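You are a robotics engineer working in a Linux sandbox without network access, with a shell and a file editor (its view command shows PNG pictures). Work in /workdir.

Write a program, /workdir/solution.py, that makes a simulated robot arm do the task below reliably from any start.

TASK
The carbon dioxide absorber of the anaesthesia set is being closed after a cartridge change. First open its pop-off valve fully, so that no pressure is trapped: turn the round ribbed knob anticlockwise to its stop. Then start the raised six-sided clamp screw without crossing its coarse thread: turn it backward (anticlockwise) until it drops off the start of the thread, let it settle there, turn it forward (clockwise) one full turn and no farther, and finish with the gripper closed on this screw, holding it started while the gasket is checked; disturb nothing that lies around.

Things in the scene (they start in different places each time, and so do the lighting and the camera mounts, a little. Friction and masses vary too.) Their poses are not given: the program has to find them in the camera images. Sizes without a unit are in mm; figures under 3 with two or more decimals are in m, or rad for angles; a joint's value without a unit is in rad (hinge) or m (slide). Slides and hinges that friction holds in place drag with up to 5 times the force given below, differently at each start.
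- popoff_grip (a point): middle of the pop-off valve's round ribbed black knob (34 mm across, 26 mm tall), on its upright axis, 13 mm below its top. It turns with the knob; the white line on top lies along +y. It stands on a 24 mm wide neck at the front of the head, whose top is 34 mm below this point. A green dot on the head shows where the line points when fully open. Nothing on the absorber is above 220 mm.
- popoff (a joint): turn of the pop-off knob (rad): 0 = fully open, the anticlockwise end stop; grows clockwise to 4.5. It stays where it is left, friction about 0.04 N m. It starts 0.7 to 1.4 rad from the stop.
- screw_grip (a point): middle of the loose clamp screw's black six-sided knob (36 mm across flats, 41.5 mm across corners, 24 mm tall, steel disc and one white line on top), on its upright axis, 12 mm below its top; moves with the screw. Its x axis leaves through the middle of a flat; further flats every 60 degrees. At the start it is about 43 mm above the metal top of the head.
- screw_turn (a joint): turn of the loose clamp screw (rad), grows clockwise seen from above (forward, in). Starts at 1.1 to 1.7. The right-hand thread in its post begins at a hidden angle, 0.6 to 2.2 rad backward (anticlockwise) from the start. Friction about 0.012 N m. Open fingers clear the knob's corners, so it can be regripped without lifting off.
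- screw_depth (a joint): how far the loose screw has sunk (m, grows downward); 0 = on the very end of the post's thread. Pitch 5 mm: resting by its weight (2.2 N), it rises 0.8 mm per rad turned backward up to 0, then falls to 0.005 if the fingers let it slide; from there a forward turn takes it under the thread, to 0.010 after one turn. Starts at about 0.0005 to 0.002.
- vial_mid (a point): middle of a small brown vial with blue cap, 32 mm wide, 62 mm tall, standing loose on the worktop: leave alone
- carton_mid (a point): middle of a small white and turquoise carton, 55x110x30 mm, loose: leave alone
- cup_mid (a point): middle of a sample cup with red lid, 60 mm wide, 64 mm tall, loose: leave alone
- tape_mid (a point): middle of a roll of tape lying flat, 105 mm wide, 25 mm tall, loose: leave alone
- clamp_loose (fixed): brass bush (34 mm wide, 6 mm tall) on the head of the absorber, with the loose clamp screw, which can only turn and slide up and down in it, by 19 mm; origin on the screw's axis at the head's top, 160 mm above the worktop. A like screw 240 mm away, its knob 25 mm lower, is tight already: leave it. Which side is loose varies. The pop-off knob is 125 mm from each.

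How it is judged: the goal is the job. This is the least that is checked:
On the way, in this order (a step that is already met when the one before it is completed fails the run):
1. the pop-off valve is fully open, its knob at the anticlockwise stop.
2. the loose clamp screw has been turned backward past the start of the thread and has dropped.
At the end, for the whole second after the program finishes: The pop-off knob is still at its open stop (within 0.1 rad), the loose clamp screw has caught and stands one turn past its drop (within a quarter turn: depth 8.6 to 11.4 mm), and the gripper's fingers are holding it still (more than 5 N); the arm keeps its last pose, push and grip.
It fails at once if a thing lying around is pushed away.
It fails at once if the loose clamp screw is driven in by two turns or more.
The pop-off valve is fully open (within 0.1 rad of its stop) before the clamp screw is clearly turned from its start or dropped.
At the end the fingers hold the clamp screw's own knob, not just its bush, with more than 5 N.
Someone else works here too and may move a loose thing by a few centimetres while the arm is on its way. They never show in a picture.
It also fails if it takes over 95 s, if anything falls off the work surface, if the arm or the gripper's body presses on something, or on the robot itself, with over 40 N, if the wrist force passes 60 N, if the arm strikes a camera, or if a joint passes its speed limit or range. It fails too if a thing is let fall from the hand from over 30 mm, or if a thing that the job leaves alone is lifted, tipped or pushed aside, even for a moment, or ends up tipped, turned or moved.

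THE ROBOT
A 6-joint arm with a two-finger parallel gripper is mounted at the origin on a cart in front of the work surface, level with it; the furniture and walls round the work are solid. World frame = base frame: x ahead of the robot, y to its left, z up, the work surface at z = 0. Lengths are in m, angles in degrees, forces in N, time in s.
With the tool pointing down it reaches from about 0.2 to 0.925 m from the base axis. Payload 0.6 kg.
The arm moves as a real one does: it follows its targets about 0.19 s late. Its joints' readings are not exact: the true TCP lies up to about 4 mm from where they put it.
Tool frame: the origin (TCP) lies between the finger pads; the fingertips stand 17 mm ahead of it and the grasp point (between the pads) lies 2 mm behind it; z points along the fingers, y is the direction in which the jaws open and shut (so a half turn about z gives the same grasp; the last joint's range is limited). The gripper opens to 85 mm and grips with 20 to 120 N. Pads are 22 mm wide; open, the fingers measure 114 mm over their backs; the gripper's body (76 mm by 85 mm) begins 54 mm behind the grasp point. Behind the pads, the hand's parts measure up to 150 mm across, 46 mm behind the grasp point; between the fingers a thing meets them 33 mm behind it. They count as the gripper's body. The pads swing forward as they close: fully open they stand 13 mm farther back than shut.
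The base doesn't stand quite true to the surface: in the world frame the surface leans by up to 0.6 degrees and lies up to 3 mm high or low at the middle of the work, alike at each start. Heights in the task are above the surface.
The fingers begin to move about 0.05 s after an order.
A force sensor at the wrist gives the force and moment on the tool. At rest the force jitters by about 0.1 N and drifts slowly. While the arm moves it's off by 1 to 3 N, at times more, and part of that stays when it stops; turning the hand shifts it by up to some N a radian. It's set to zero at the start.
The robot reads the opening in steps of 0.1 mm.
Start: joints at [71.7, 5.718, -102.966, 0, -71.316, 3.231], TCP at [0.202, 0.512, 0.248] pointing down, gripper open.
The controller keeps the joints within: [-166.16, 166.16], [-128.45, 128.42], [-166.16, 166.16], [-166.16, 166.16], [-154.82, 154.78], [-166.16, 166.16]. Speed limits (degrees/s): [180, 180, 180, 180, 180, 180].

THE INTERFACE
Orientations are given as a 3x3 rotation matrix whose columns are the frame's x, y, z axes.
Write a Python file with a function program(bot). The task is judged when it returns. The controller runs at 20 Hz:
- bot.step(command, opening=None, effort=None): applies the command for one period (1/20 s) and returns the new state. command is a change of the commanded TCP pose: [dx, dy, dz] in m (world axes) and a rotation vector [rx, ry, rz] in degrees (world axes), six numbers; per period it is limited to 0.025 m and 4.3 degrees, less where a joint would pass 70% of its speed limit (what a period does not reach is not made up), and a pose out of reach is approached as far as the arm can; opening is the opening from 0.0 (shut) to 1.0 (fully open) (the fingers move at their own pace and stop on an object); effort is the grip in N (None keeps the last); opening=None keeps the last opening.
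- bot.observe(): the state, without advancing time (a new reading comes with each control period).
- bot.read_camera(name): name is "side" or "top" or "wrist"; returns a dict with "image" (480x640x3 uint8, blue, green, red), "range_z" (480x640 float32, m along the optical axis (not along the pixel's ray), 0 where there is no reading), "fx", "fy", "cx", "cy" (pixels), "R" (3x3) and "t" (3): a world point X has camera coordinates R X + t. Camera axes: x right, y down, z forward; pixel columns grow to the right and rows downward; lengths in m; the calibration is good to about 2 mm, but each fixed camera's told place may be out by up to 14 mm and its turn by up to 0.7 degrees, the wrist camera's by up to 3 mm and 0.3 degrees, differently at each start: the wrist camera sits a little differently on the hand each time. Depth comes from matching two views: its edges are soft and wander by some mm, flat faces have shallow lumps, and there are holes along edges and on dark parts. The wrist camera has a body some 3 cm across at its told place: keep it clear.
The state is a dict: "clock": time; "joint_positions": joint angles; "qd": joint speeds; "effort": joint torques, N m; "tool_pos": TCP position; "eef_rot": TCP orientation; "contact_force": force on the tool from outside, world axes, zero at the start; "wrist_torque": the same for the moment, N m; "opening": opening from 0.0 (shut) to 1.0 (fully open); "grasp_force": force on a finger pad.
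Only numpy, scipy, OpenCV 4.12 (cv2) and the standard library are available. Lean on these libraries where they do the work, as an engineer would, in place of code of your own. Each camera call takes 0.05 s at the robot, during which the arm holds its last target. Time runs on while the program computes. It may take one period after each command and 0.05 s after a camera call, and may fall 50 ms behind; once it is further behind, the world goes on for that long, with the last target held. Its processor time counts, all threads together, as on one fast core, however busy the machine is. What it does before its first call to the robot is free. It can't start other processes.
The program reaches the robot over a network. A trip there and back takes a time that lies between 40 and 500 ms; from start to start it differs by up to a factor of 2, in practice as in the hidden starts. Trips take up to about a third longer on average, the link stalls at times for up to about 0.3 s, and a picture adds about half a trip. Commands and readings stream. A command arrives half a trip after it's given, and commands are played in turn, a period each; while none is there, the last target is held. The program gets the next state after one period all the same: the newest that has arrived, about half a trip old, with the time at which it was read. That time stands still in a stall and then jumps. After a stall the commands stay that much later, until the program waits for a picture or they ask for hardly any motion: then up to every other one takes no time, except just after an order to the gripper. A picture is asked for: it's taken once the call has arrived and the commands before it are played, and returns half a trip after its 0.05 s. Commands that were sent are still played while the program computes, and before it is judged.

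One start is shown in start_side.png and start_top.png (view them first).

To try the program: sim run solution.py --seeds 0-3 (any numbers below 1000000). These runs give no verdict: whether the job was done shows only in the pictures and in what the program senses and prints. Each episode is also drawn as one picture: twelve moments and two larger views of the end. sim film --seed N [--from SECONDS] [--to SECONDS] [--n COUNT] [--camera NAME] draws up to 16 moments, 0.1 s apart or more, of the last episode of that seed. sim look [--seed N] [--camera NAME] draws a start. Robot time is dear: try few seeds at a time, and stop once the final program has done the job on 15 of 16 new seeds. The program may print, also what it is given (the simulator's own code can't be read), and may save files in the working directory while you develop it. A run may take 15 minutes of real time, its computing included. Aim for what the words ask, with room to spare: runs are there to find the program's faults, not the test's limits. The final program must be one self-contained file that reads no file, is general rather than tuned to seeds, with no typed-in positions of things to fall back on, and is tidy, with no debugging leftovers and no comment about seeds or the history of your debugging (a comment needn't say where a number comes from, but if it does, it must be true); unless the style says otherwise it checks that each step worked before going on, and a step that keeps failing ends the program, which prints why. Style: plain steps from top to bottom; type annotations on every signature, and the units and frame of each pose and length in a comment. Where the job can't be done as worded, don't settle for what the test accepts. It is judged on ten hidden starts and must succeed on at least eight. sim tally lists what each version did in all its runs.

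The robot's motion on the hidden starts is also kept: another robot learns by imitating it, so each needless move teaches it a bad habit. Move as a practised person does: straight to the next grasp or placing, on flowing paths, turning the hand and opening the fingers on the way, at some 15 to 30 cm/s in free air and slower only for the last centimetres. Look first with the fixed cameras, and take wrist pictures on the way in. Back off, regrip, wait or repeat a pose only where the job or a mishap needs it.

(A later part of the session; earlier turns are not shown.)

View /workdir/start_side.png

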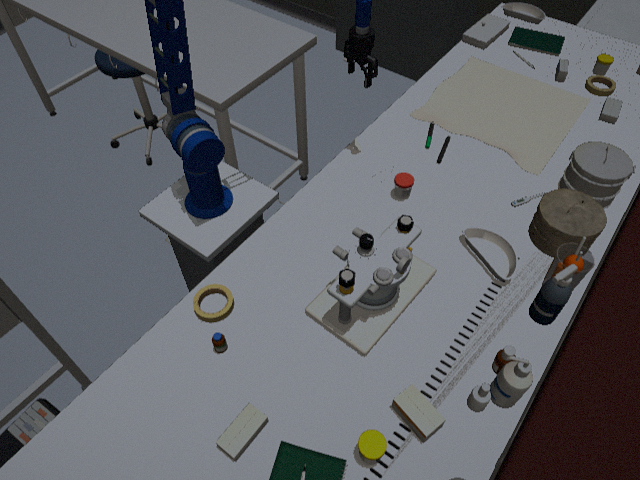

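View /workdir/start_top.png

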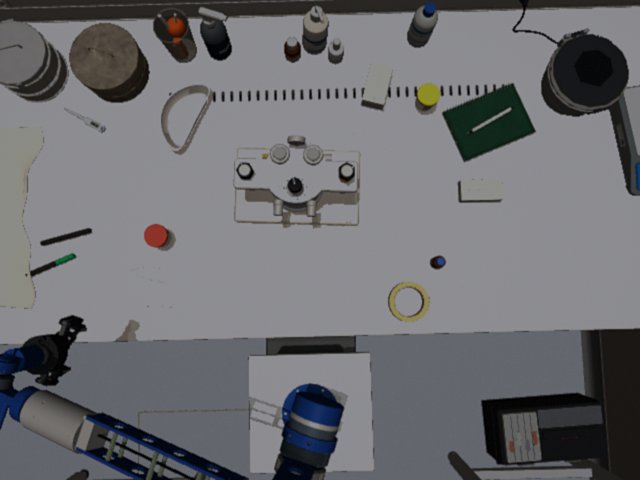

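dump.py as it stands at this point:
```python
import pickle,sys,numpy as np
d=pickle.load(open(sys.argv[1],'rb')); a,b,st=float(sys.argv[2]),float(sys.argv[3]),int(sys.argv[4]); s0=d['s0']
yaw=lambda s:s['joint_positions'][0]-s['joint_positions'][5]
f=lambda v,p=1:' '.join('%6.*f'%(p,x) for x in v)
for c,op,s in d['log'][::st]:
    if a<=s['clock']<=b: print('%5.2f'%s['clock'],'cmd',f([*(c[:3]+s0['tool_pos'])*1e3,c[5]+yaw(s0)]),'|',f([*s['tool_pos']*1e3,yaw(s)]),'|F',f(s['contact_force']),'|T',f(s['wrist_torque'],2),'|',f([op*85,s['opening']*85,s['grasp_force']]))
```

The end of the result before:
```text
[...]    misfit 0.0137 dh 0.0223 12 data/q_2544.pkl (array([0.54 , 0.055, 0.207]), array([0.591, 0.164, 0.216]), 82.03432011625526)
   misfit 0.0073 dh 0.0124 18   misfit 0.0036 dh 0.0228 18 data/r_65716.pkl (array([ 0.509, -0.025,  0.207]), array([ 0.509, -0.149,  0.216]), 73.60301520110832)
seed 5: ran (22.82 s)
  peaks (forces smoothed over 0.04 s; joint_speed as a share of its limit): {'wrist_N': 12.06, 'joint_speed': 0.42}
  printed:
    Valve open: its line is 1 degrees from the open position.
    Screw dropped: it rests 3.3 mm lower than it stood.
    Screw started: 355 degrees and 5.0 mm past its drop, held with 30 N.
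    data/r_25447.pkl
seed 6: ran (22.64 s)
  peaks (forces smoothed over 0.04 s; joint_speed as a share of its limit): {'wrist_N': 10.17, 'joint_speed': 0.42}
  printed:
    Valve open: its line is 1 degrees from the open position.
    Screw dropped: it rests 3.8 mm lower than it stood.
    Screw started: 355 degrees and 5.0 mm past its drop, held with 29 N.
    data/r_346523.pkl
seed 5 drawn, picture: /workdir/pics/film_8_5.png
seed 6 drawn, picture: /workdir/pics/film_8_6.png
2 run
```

View /workdir/pics/film_8_6.png

```bash
cd /workdir; python3 dump.py data/r_346523.pkl 2.8 30 3
```

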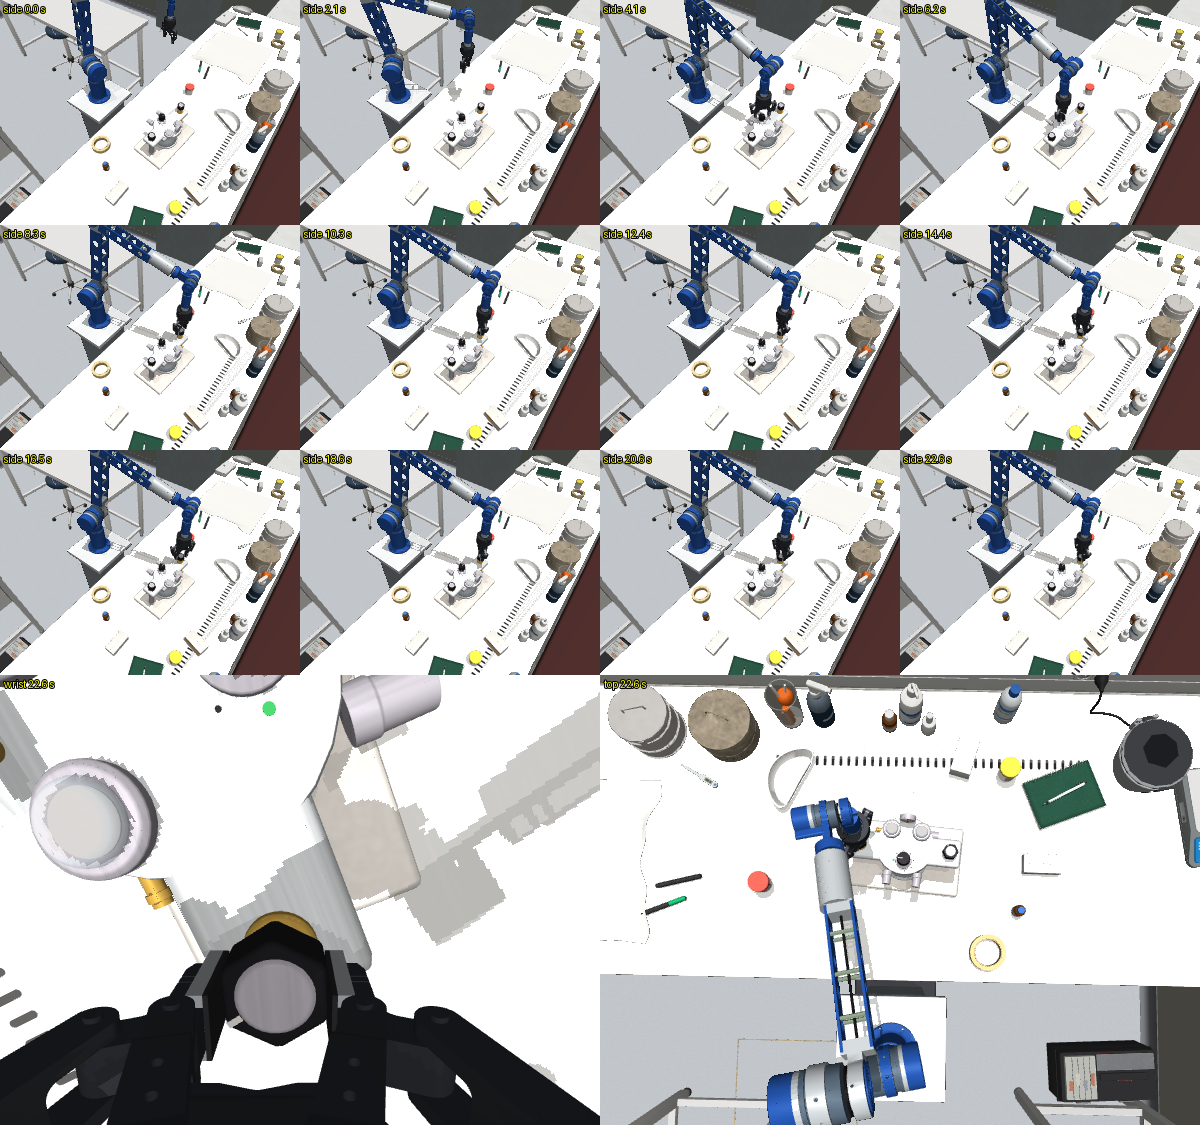

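```text
 2.88 cmd  517.1  -30.5  262.0  -43.4 |  472.0   48.4  268.0  -27.4 |F   -0.3   -1.8   -0.9 |T  -0.06   0.01   0.07 |   60.0   60.0    0.0
 3.42 cmd  518.8  -29.2  258.7  -43.4 |  515.8  -28.0  262.7  -43.0 |F    0.1   -1.6    0.3 |T  -0.07  -0.01   0.07 |   60.0   60.0    0.0
 3.58 cmd  521.8  -27.0  242.5  -43.4 |  517.4  -28.6  262.0  -43.3 |F    0.1   -1.9    0.4 |T  -0.06   0.02   0.05 |   60.0   60.0    0.0
 3.73 cmd  522.3  -26.6  221.7  -43.4 |  520.9  -27.7  255.1  -43.4 |F    0.4   -1.7    0.8 |T  -0.03   0.02   0.06 |   60.0   60.0    0.0
 3.88 cmd  522.3  -26.6  205.0  -43.4 |  522.2  -26.6  238.7  -43.4 |F    0.1   -1.5    0.3 |T  -0.04   0.00   0.06 |   60.0   60.0    0.0
 4.02 cmd  522.3  -26.6  201.0  -43.4 |  522.3  -26.2  220.4  -43.4 |F    0.1   -2.0   -0.3 |T  -0.06  -0.00   0.05 |   60.0   60.0    0.0
 4.17 cmd  522.3  -26.6  201.0  -43.4 |  522.0  -26.1  206.5  -43.4 |F    0.3   -1.4   -0.4 |T  -0.06  -0.01   0.08 |   60.0   60.0    0.0
 4.33 cmd  522.3  -26.6  201.0  -43.4 |  522.5  -26.1  203.0  -43.4 |F    0.1   -1.6    0.2 |T  -0.05  -0.00   0.06 |    0.0   60.0    0.0
 4.47 cmd  522.3  -26.6  201.0  -43.4 |  522.7  -26.0  202.4  -43.4 |F    0.2   -1.9   -0.1 |T  -0.06  -0.00   0.08 |    0.0   39.4    0.0
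 4.62 cmd  522.3  -26.6  201.1  -43.2 |  522.2  -26.6  202.5  -43.4 |F   -3.8   -2.9    7.2 |T  -0.23   0.71   0.05 |    0.0   32.0   27.2
 4.78 cmd  522.2  -26.6  201.3  -38.8 |  522.2  -26.6  202.5  -43.4 |F   -3.9   -2.9    7.0 |T  -0.25   0.71   0.04 |    0.0   32.0   27.1
 4.90 cmd  522.2  -26.6  201.5  -28.1 |  522.2  -26.6  202.5  -42.5 |F   -3.9   -2.5    6.6 |T  -0.25   0.72  -0.07 |    0.0   32.0   27.1
 5.08 cmd  522.1  -26.6  201.8  -16.6 |  522.1  -26.6  202.5  -35.8 |F   -3.1   -3.8    6.5 |T  -0.39   0.62  -0.09 |    0.0   32.0   27.1
 5.22 cmd  522.1  -26.6  202.0   -5.2 |  522.1  -26.6  202.5  -26.1 |F   -3.7   -4.6    6.0 |T  -0.59   0.57  -0.09 |    0.0   32.0   27.1
 5.37 cmd  522.0  -26.7  202.1    4.1 |  522.1  -26.7  202.6  -15.7 |F   -1.8   -4.8    4.2 |T  -0.65   0.48  -0.09 |    0.0   32.0   26.9
 5.52 cmd  522.0  -26.7  202.3    6.3 |  522.1  -26.8  202.6   -4.8 |F   -1.7   -4.6    4.6 |T  -0.73   0.37  -0.09 |    0.0   32.0   26.8
 5.65 cmd  522.0  -26.7  202.4    6.9 |  522.1  -26.8  202.6    1.9 |F   -1.3   -4.5    3.2 |T  -0.77   0.30  -0.08 |    0.0   32.0   26.7
 5.82 cmd  522.0  -26.8  202.5    8.7 |  522.1  -26.8  202.6    5.3 |F   -1.6   -4.4    2.1 |T  -0.73   0.21  -0.22 |    0.0   32.0   26.6
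 5.97 cmd  522.0  -26.8  202.5    9.3 |  521.9  -26.8  202.6    7.0 |F   -1.9   -4.7    0.7 |T  -0.86   0.48  -0.89 |   60.0   32.0   26.4
 6.30 cmd  522.0  -26.8  203.0    9.3 |  522.1  -25.7  202.7    9.2 |F    0.5   -0.5    0.2 |T  -0.03   0.01   0.02 |   60.0   60.0    0.0
 6.45 cmd  522.0  -26.7  218.8    8.3 |  522.1  -25.8  203.1    9.3 |F    0.4   -0.8   -0.0 |T  -0.03  -0.01   0.02 |   60.0   60.0    0.0
 6.60 cmd  524.2  -21.0  256.0    5.9 |  521.7  -25.9  208.5    8.9 |F    0.5   -1.5   -1.2 |T  -0.01  -0.03   0.02 |   60.0   60.0    0.0
 6.74 cmd  537.0   12.4  272.0    3.4 |  522.4  -25.0  229.2    7.6 |F    0.8   -0.5   -0.9 |T  -0.07  -0.00   0.02 |   60.0   60.0    0.0
 6.91 cmd  551.5   50.4  273.9    0.9 |  530.4   -8.4  260.7    5.0 |F   -0.0   -2.7    0.2 |T  -0.06   0.02   0.02 |   60.0   60.0    0.0
 7.06 cmd  563.3   81.2  274.0   -1.2 |  542.8   23.2  273.3    2.7 |F   -0.1   -0.7    1.6 |T  -0.04  -0.00   0.03 |   60.0   60.0    0.0
 7.21 cmd  566.1   88.5  274.0   -1.7 |  555.6   57.7  276.1    0.5 |F    1.3   -0.7   -0.4 |T  -0.00  -0.02   0.03 |   60.0   60.0    0.0
 7.53 cmd  566.2   88.7  270.1   -2.0 |  565.7   87.3  275.6   -1.5 |F    0.5   -1.3   -0.0 |T  -0.02  -0.01   0.03 |   60.0   60.0    0.0
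 7.70 cmd  566.4   89.1  253.3   -3.4 |  566.3   88.2  274.5   -1.8 |F    0.6   -0.8    0.9 |T  -0.04  -0.00   0.04 |   60.0   60.0    0.0
 7.85 cmd  566.4   89.2  232.6   -5.2 |  567.2   89.0  266.5   -2.6 |F    0.4   -0.9    1.1 |T  -0.02  -0.02   0.04 |   60.0   60.0    0.0
 8.00 cmd  566.4   89.2  215.8   -6.7 |  566.8   89.3  248.6   -4.0 |F    0.8   -1.3   -0.2 |T  -0.04  -0.03   0.06 |   60.0   60.0    0.0
 8.15 cmd  566.4   89.2  211.8   -7.0 |  566.5   89.5  229.2   -5.5 |F    0.0   -1.1    0.4 |T  -0.04   0.00   0.02 |   60.0   60.0    0.0
 8.29 cmd  566.4   89.2  211.8   -7.0 |  566.2   89.6  217.3   -6.5 |F    0.1   -1.0   -0.5 |T  -0.04  -0.00   0.04 |   60.0   60.0    0.0
 8.45 cmd  566.4   89.2  211.8   -7.0 |  566.6   89.7  213.7   -6.9 |F    0.4   -0.8    0.2 |T  -0.03  -0.01   0.01 |    0.0   59.5    0.0
 8.57 cmd  566.4   89.2  211.8   -7.0 |  566.8   89.8  213.3   -7.0 |F    0.4   -0.8    0.3 |T  -0.06  -0.01   0.03 |    0.0   41.9    0.0
 8.74 cmd  566.4   89.2  211.7   -6.0 |  566.8   89.6  213.3   -7.0 |F   -0.5   -2.7    4.0 |T  -0.28   0.16   0.04 |    0.0   35.3   32.3
 8.89 cmd  566.4   89.2  211.6   -2.2 |  566.8   89.6  213.3   -6.8 |F   -1.1   -3.1    4.5 |T  -0.32   0.27  -0.02 |    0.0   35.3   32.4
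 9.05 cmd  566.4   89.2  211.6    4.3 |  566.8   89.6  213.2   -4.7 |F   -0.6   -3.6    5.7 |T  -0.53   0.34  -0.07 |    0.0   35.3   32.6
 9.18 cmd  566.4   89.1  211.6   11.0 |  566.8   89.6  213.2   -1.1 |F   -0.8   -4.3    6.3 |T  -0.67   0.34  -0.07 |    0.0   35.3   32.7
 9.35 cmd  566.4   89.1  211.6   17.8 |  566.9   89.6  213.2    5.4 |F   -0.5   -4.0    6.7 |T  -0.77   0.39  -0.08 |    0.0   35.3   32.8
 9.50 cmd  566.4   89.0  211.6   24.5 |  566.9   89.6  213.3   12.0 |F   -1.2   -4.1    7.6 |T  -0.81   0.41  -0.08 |    0.0   35.3   32.9
 9.63 cmd  566.4   89.0  211.7   31.3 |  566.9   89.6  213.3   17.9 |F   -1.1   -4.1    8.5 |T  -0.79   0.41  -0.08 |    0.0   35.3   32.9
 9.80 cmd  566.4   89.0  211.7   38.0 |  566.9   89.5  213.3   25.4 |F   -1.3   -3.7   10.1 |T  -0.80   0.43  -0.09 |    0.0   35.3   33.1
 9.93 cmd  566.4   88.9  211.9   44.8 |  566.9   89.5  213.3   31.4 |F   -2.0   -3.5    9.6 |T  -0.81   0.38  -0.09 |    0.0   35.3   33.1
10.07 cmd  566.4   88.9  212.0   51.5 |  566.9   89.5  213.3   37.6 |F   -1.3   -3.0    9.2 |T  -0.84   0.30  -0.11 |    0.0   35.3   33.0
10.25 cmd  566.4   88.9  212.1   58.3 |  566.9   89.5  213.3   45.3 |F   -1.4   -3.8    8.5 |T  -0.76   0.31  -0.07 |    0.0   35.3   32.9
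10.40 cmd  566.4   88.9  212.1   65.0 |  566.9   89.5  213.3   52.0 |F   -1.6   -3.5    6.8 |T  -0.82   0.15  -0.10 |    0.0   35.3   32.8
10.48 cmd  566.4   88.9  212.1   71.8 |  566.9   89.4  212.9   55.8 |F   -0.2   -2.6    2.3 |T  -0.64  -0.09  -0.01 |    0.0   35.3   32.1
10.70 cmd  566.4   88.9  212.0   76.3 |  566.9   89.3  211.8   65.2 |F    2.6   -3.9   -2.8 |T  -0.63  -0.63  -0.08 |   43.0   35.3   31.5
10.84 cmd  566.4   88.9  212.0   76.3 |  566.9   89.3  211.6   70.6 |F    2.6   -2.8   -2.3 |T  -0.57  -0.66  -0.06 |   43.0   35.3   31.6
11.22 cmd  566.4   88.9  211.6   75.7 |  566.1   89.8  211.6   76.1 |F   -0.2   -0.1    0.2 |T  -0.00  -0.00   0.01 |   43.0   43.0    0.0
11.38 cmd  567.0   89.3  209.1   72.4 |  566.1   89.7  211.6   76.1 |F   -0.3   -0.2    0.2 |T  -0.00   0.00   0.00 |   43.0   43.0    0.0
11.52 cmd  567.2   89.5  208.0   71.0 |  566.6   89.7  211.6   74.6 |F    0.0    0.1    0.7 |T  -0.02  -0.00   0.00 |   43.0   43.0    0.0
11.68 cmd  567.2   89.5  208.0   71.0 |  567.5   89.9  210.3   72.2 |F    0.2   -0.1    0.2 |T  -0.02   0.00  -0.02 |    0.0   41.6    0.0
11.83 cmd  567.2   89.5  208.0   70.9 |  567.3   90.0  210.1   71.3 |F   -3.3   -0.2    6.3 |T  -0.02   0.64   0.06 |    0.0   35.3   28.3
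11.97 cmd  567.2   89.5  208.1   66.2 |  567.3   90.0  210.1   71.1 |F   -3.6   -0.2    6.2 |T  -0.01   0.67   0.06 |    0.0   35.3   28.3
12.13 cmd  567.1   89.5  208.1   55.0 |  567.3   90.0  210.1   69.5 |F   -3.1   -0.7    5.8 |T  -0.04   0.66   0.06 |    0.0   35.3   28.2
12.22 cmd  567.1   89.5  208.0   43.0 |  567.4   90.0  210.1   66.1 |F   -3.0   -0.5    4.9 |T  -0.05   0.60   0.07 |    0.0   35.3   28.1
12.43 cmd  567.1   89.5  208.0   31.1 |  567.4   90.0  209.9   53.6 |F   -2.0   -0.8    3.7 |T  -0.08   0.49   0.10 |    0.0   35.3   27.9
12.57 cmd  567.1   89.5  207.8   19.1 |  567.5   89.9  209.8   47.1 |F   -1.7   -0.9    3.2 |T  -0.12   0.41   0.09 |    0.0   35.3   27.9
12.72 cmd  567.0   89.5  207.7    7.1 |  567.5   89.9  209.7   36.7 |F   -2.5   -1.8    2.7 |T  -0.13   0.34   0.09 |    0.0   35.3   27.8
12.88 cmd  567.0   89.5  207.6   -4.9 |  567.6   89.8  209.5   25.3 |F   -2.1   -1.6    2.4 |T  -0.19   0.28   0.09 |    0.0   35.3   27.8
13.03 cmd  567.0   89.5  207.4  -16.9 |  567.6   89.8  209.4   13.4 |F   -0.3   -3.1    1.0 |T  -0.25   0.19   0.11 |    0.0   35.3   27.8
13.18 cmd  567.0   89.5  207.2  -28.8 |  567.6   89.7  209.2    1.5 |F    0.1   -2.7    1.5 |T  -0.32   0.17   0.12 |    0.0   35.3   27.8
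13.31 cmd  567.0   89.4  207.0  -40.8 |  567.6   89.6  209.0   -9.2 |F   -0.2   -4.8    1.3 |T  -0.40   0.15   0.12 |    0.0   35.3   27.8
13.46 cmd  567.0   89.4  206.9  -52.8 |  567.6   89.5  208.9  -21.1 |F   -0.5   -4.4    1.3 |T  -0.48   0.14   0.12 |    0.0   35.3   27.8
13.62 cmd  567.0   89.3  206.7  -64.8 |  567.6   89.4  208.7  -34.5 |F   -0.7   -4.6    1.7 |T  -0.55   0.17   0.15 |    0.0   35.3   27.7
13.78 cmd  567.0   89.2  206.5  -76.8 |  567.5   89.4  208.5  -46.4 |F   -1.6   -5.1    3.2 |T  -0.58   0.20   0.15 |    0.0   35.3   27.8
13.93 cmd  567.0   89.2  206.3  -88.8 |  567.4   89.3  208.3  -59.1 |F   -1.7   -5.4    1.5 |T  -0.58   0.25   0.14 |    0.0   35.3   27.9
14.08 cmd  567.0   89.1  206.2 -100.7 |  567.4   89.2  208.1  -71.1 |F   -2.4   -5.2    1.8 |T  -0.57   0.29   0.16 |    0.0   35.3   27.9
14.22 cmd  567.0   89.0  206.0 -111.9 |  567.3   89.2  208.0  -82.4 |F   -2.8   -5.7    2.7 |T  -0.56   0.36   0.15 |    0.0   35.3   27.9
14.38 cmd  567.0   88.9  206.0 -116.6 |  567.2   89.2  207.8  -95.0 |F   -3.9   -5.4    3.1 |T  -0.51   0.41   0.15 |    0.0   35.3   27.9
14.53 cmd  567.0   88.9  206.0 -116.7 |  567.1   89.2  207.6 -106.2 |F   -3.8   -4.9    3.0 |T  -0.44   0.47   0.13 |   50.0   35.3   27.9
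14.59 cmd  567.0   88.9  206.0 -116.7 |  567.0   89.2  207.6 -109.6 |F   -3.5   -3.9    3.4 |T  -0.39   0.53   0.15 |   50.0   35.3   28.0
14.81 cmd  567.0   88.9  206.0 -116.7 |  567.7   89.6  207.1 -115.6 |F   -0.8   -1.8    0.2 |T  -0.03   0.03   0.07 |   50.0   49.8    0.0
14.98 cmd  567.0   88.9  206.0 -114.4 |  567.5   89.7  206.9 -116.5 |F   -1.2   -1.8    0.4 |T  -0.04   0.04   0.05 |   50.0   49.9    0.0
15.12 cmd  567.0   88.9  206.0 -104.7 |  567.3   89.7  206.8 -116.6 |F   -0.9   -1.6    0.4 |T  -0.04   0.03   0.06 |   50.0   49.9    0.0
15.28 cmd  567.0   89.0  205.9  -92.7 |  567.2   89.8  206.7 -116.5 |F   -1.0   -1.7    0.2 |T  -0.04   0.03   0.06 |   50.0   49.9    0.0
15.43 cmd  567.0   89.0  205.9  -80.7 |  567.2   89.7  206.7 -113.6 |F   -0.6   -1.4    0.1 |T  -0.03   0.03   0.05 |   50.0   49.9    0.0
15.57 cmd  567.0   89.1  205.8  -68.7 |  567.2   89.6  206.7 -105.6 |F   -1.4   -1.7   -0.2 |T  -0.04   0.03   0.08 |   50.0   49.9    0.0
15.72 cmd  567.0   89.1  205.8  -56.7 |  567.2   89.6  206.6  -94.7 |F   -0.5   -1.3    0.4 |T  -0.04   0.02   0.05 |   50.0   49.9    0.0
15.88 cmd  567.1   89.1  205.8  -44.7 |  567.2   89.6  206.6  -83.0 |F   -0.4   -2.3   -0.4 |T  -0.05   0.02   0.07 |   50.0   49.9    0.0
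16.03 cmd  567.1   89.2  205.7  -32.7 |  567.2   89.6  206.5  -70.4 |F   -0.6   -1.9    0.9 |T  -0.04   0.02   0.07 |   50.0   49.9    0.0
16.18 cmd  567.1   89.2  205.7  -20.7 |  567.2   89.6  206.5  -58.4 |F    0.4   -2.5    0.4 |T  -0.07   0.01   0.05 |   50.0   49.9    0.0
16.31 cmd  567.1   89.3  205.6   -8.7 |  567.2   89.6  206.4  -48.4 |F   -0.1   -2.4   -0.5 |T  -0.05  -0.00   0.06 |   50.0   49.9    0.0
16.48 cmd  567.1   89.3  205.6    3.3 |  567.2   89.6  206.4  -35.1 |F    0.8   -1.5    0.2 |T  -0.04  -0.01   0.03 |   50.0   49.9    0.0
16.63 cmd  567.1   89.3  205.6   15.3 |  567.2   89.6  206.3  -22.4 |F    1.1   -2.4    0.2 |T  -0.06  -0.01   0.05 |   50.0   49.9    0.0
16.77 cmd  567.2   89.4  205.5   27.3 |  567.2   89.6  206.3  -11.8 |F    0.7   -1.7   -0.7 |T  -0.04  -0.03   0.05 |   50.0   49.9    0.0
16.93 cmd  567.2   89.4  205.5   39.3 |  567.2   89.6  206.2    1.5 |F    0.5   -0.9    1.1 |T  -0.04   0.00   0.02 |   50.0   49.9    0.0
17.05 cmd  567.2   89.5  205.4   51.3 |  567.2   89.6  206.2   10.9 |F    0.0   -1.6    0.1 |T  -0.02  -0.01   0.03 |   50.0   49.9    0.0
17.23 cmd  567.2   89.5  205.4   61.0 |  567.2   89.6  206.1   25.5 |F   -0.0   -0.4    0.2 |T  -0.01  -0.01  -0.01 |   50.0   49.9    0.0
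17.38 cmd  567.2   89.5  205.4   63.3 |  567.2   89.6  206.1   37.5 |F    0.1    0.6    0.1 |T  -0.03  -0.03   0.00 |   50.0   49.9    0.0
17.52 cmd  567.2   89.5  205.4   63.3 |  567.2   89.6  206.0   48.0 |F    0.9    0.0   -0.2 |T  -0.00  -0.00  -0.01 |   50.0   49.9    0.0
17.67 cmd  567.2   89.5  205.4   63.3 |  567.2   89.6  206.0   57.4 |F   -0.3    0.3   -0.6 |T   0.01  -0.02   0.00 |   50.0   49.9    0.0
17.82 cmd  567.2   89.5  205.4   63.3 |  567.2   89.6  206.0   61.7 |F    0.0   -0.1    0.0 |T  -0.00   0.00   0.02 |    0.0   49.9    0.0
17.98 cmd  567.2   89.5  205.4   63.3 |  567.3   89.7  206.1   62.9 |F   -3.0    1.2    7.0 |T   0.35   0.56   0.07 |    0.0   35.9   26.8
18.13 cmd  567.2   89.5  205.4   61.0 |  567.2   89.8  206.1   63.2 |F   -0.8   -0.1    3.5 |T   0.04   0.19  -0.08 |    0.0   35.9   28.6
18.27 cmd  567.2   89.5  205.3   51.3 |  567.3   89.8  206.1   62.7 |F   -1.1   -0.5    3.5 |T   0.02   0.24   0.07 |    0.0   35.9   29.4
18.43 cmd  567.2   89.5  205.2   39.3 |  567.3   89.8  206.0   58.0 |F   -0.9   -0.4    2.9 |T  -0.16   0.17   0.09 |    0.0   35.9   29.5
18.57 cmd  567.2   89.5  205.1   27.3 |  567.3   89.8  206.0   48.7 |F   -0.4   -1.2    0.7 |T  -0.24   0.15   0.06 |    0.0   35.9   29.3
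18.73 cmd  567.2   89.5  204.8   15.3 |  567.3   89.8  205.9   37.6 |F   -0.2   -1.3    1.2 |T  -0.27   0.12   0.08 |    0.0   35.9   29.3
18.88 cmd  567.2   89.5  204.6    3.3 |  567.4   89.8  205.7   25.5 |F   -0.8   -2.0    0.6 |T  -0.29   0.11   0.09 |    0.0   35.9   29.3
19.03 cmd  567.2   89.5  204.4   -8.7 |  567.4   89.7  205.5   13.6 |F   -0.3   -1.5    1.0 |T  -0.32   0.09   0.10 |    0.0   35.9   29.3
19.18 cmd  567.2   89.5  204.2  -20.7 |  567.5   89.7  205.4    1.7 |F   -1.0   -2.8    1.5 |T  -0.37   0.09   0.12 |    0.0   35.9   29.3
19.32 cmd  567.2   89.4  204.0  -32.7 |  567.5   89.6  205.2   -9.7 |F    0.0   -3.7    0.5 |T  -0.42   0.08   0.11 |    0.0   35.9   29.3
19.48 cmd  567.2   89.4  203.8  -44.7 |  567.5   89.6  205.1  -22.3 |F    0.1   -4.0    1.3 |T  -0.50   0.10   0.13 |    0.0   35.9   29.3
19.62 cmd  567.2   89.3  203.6  -56.7 |  567.5   89.5  204.9  -33.6 |F    0.1   -4.3    2.2 |T  -0.54   0.11   0.14 |    0.0   35.9   29.3
19.77 cmd  567.2   89.2  203.5  -68.7 |  567.4   89.5  204.7  -45.6 |F    0.1   -5.1    1.1 |T  -0.59   0.11   0.14 |    0.0   35.9   29.3
19.93 cmd  567.2   89.2  203.3  -80.7 |  567.4   89.4  204.6  -58.3 |F   -1.2   -5.2    1.5 |T  -0.65   0.16   0.14 |    0.0   35.9   29.4
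20.08 cmd  567.2   89.1  203.1  -92.7 |  567.3   89.3  204.4  -70.3 |F   -1.3   -4.9    2.3 |T  -0.61   0.21   0.14 |    0.0   35.9   29.4
20.15 cmd  567.2   89.0  202.9 -104.7 |  567.3   89.3  204.3  -75.6 |F   -1.3   -4.6    2.6 |T  -0.59   0.22   0.13 |    0.0   35.9   29.4
20.38 cmd  567.2   88.9  202.8 -114.4 |  567.2   89.3  204.1  -91.9 |F   -2.0   -4.7    1.9 |T  -0.55   0.30   0.12 |    0.0   35.9   29.4
20.53 cmd  567.2   88.9  202.8 -116.7 |  567.2   89.3  204.0  -98.1 |F   -2.9   -5.0    2.6 |T  -0.51   0.35   0.15 |    0.0   35.9   29.4
20.68 cmd  567.1   88.8  202.8 -116.7 |  567.1   89.3  203.8 -107.0 |F   -3.6   -4.3    1.9 |T  -0.43   0.37   0.12 |    0.0   35.9   29.4
20.83 cmd  567.1   88.7  202.9 -116.7 |  567.0   89.3  203.8 -113.4 |F   -3.1   -4.2    2.9 |T  -0.33   0.41   0.13 |    0.0   35.9   29.4
```

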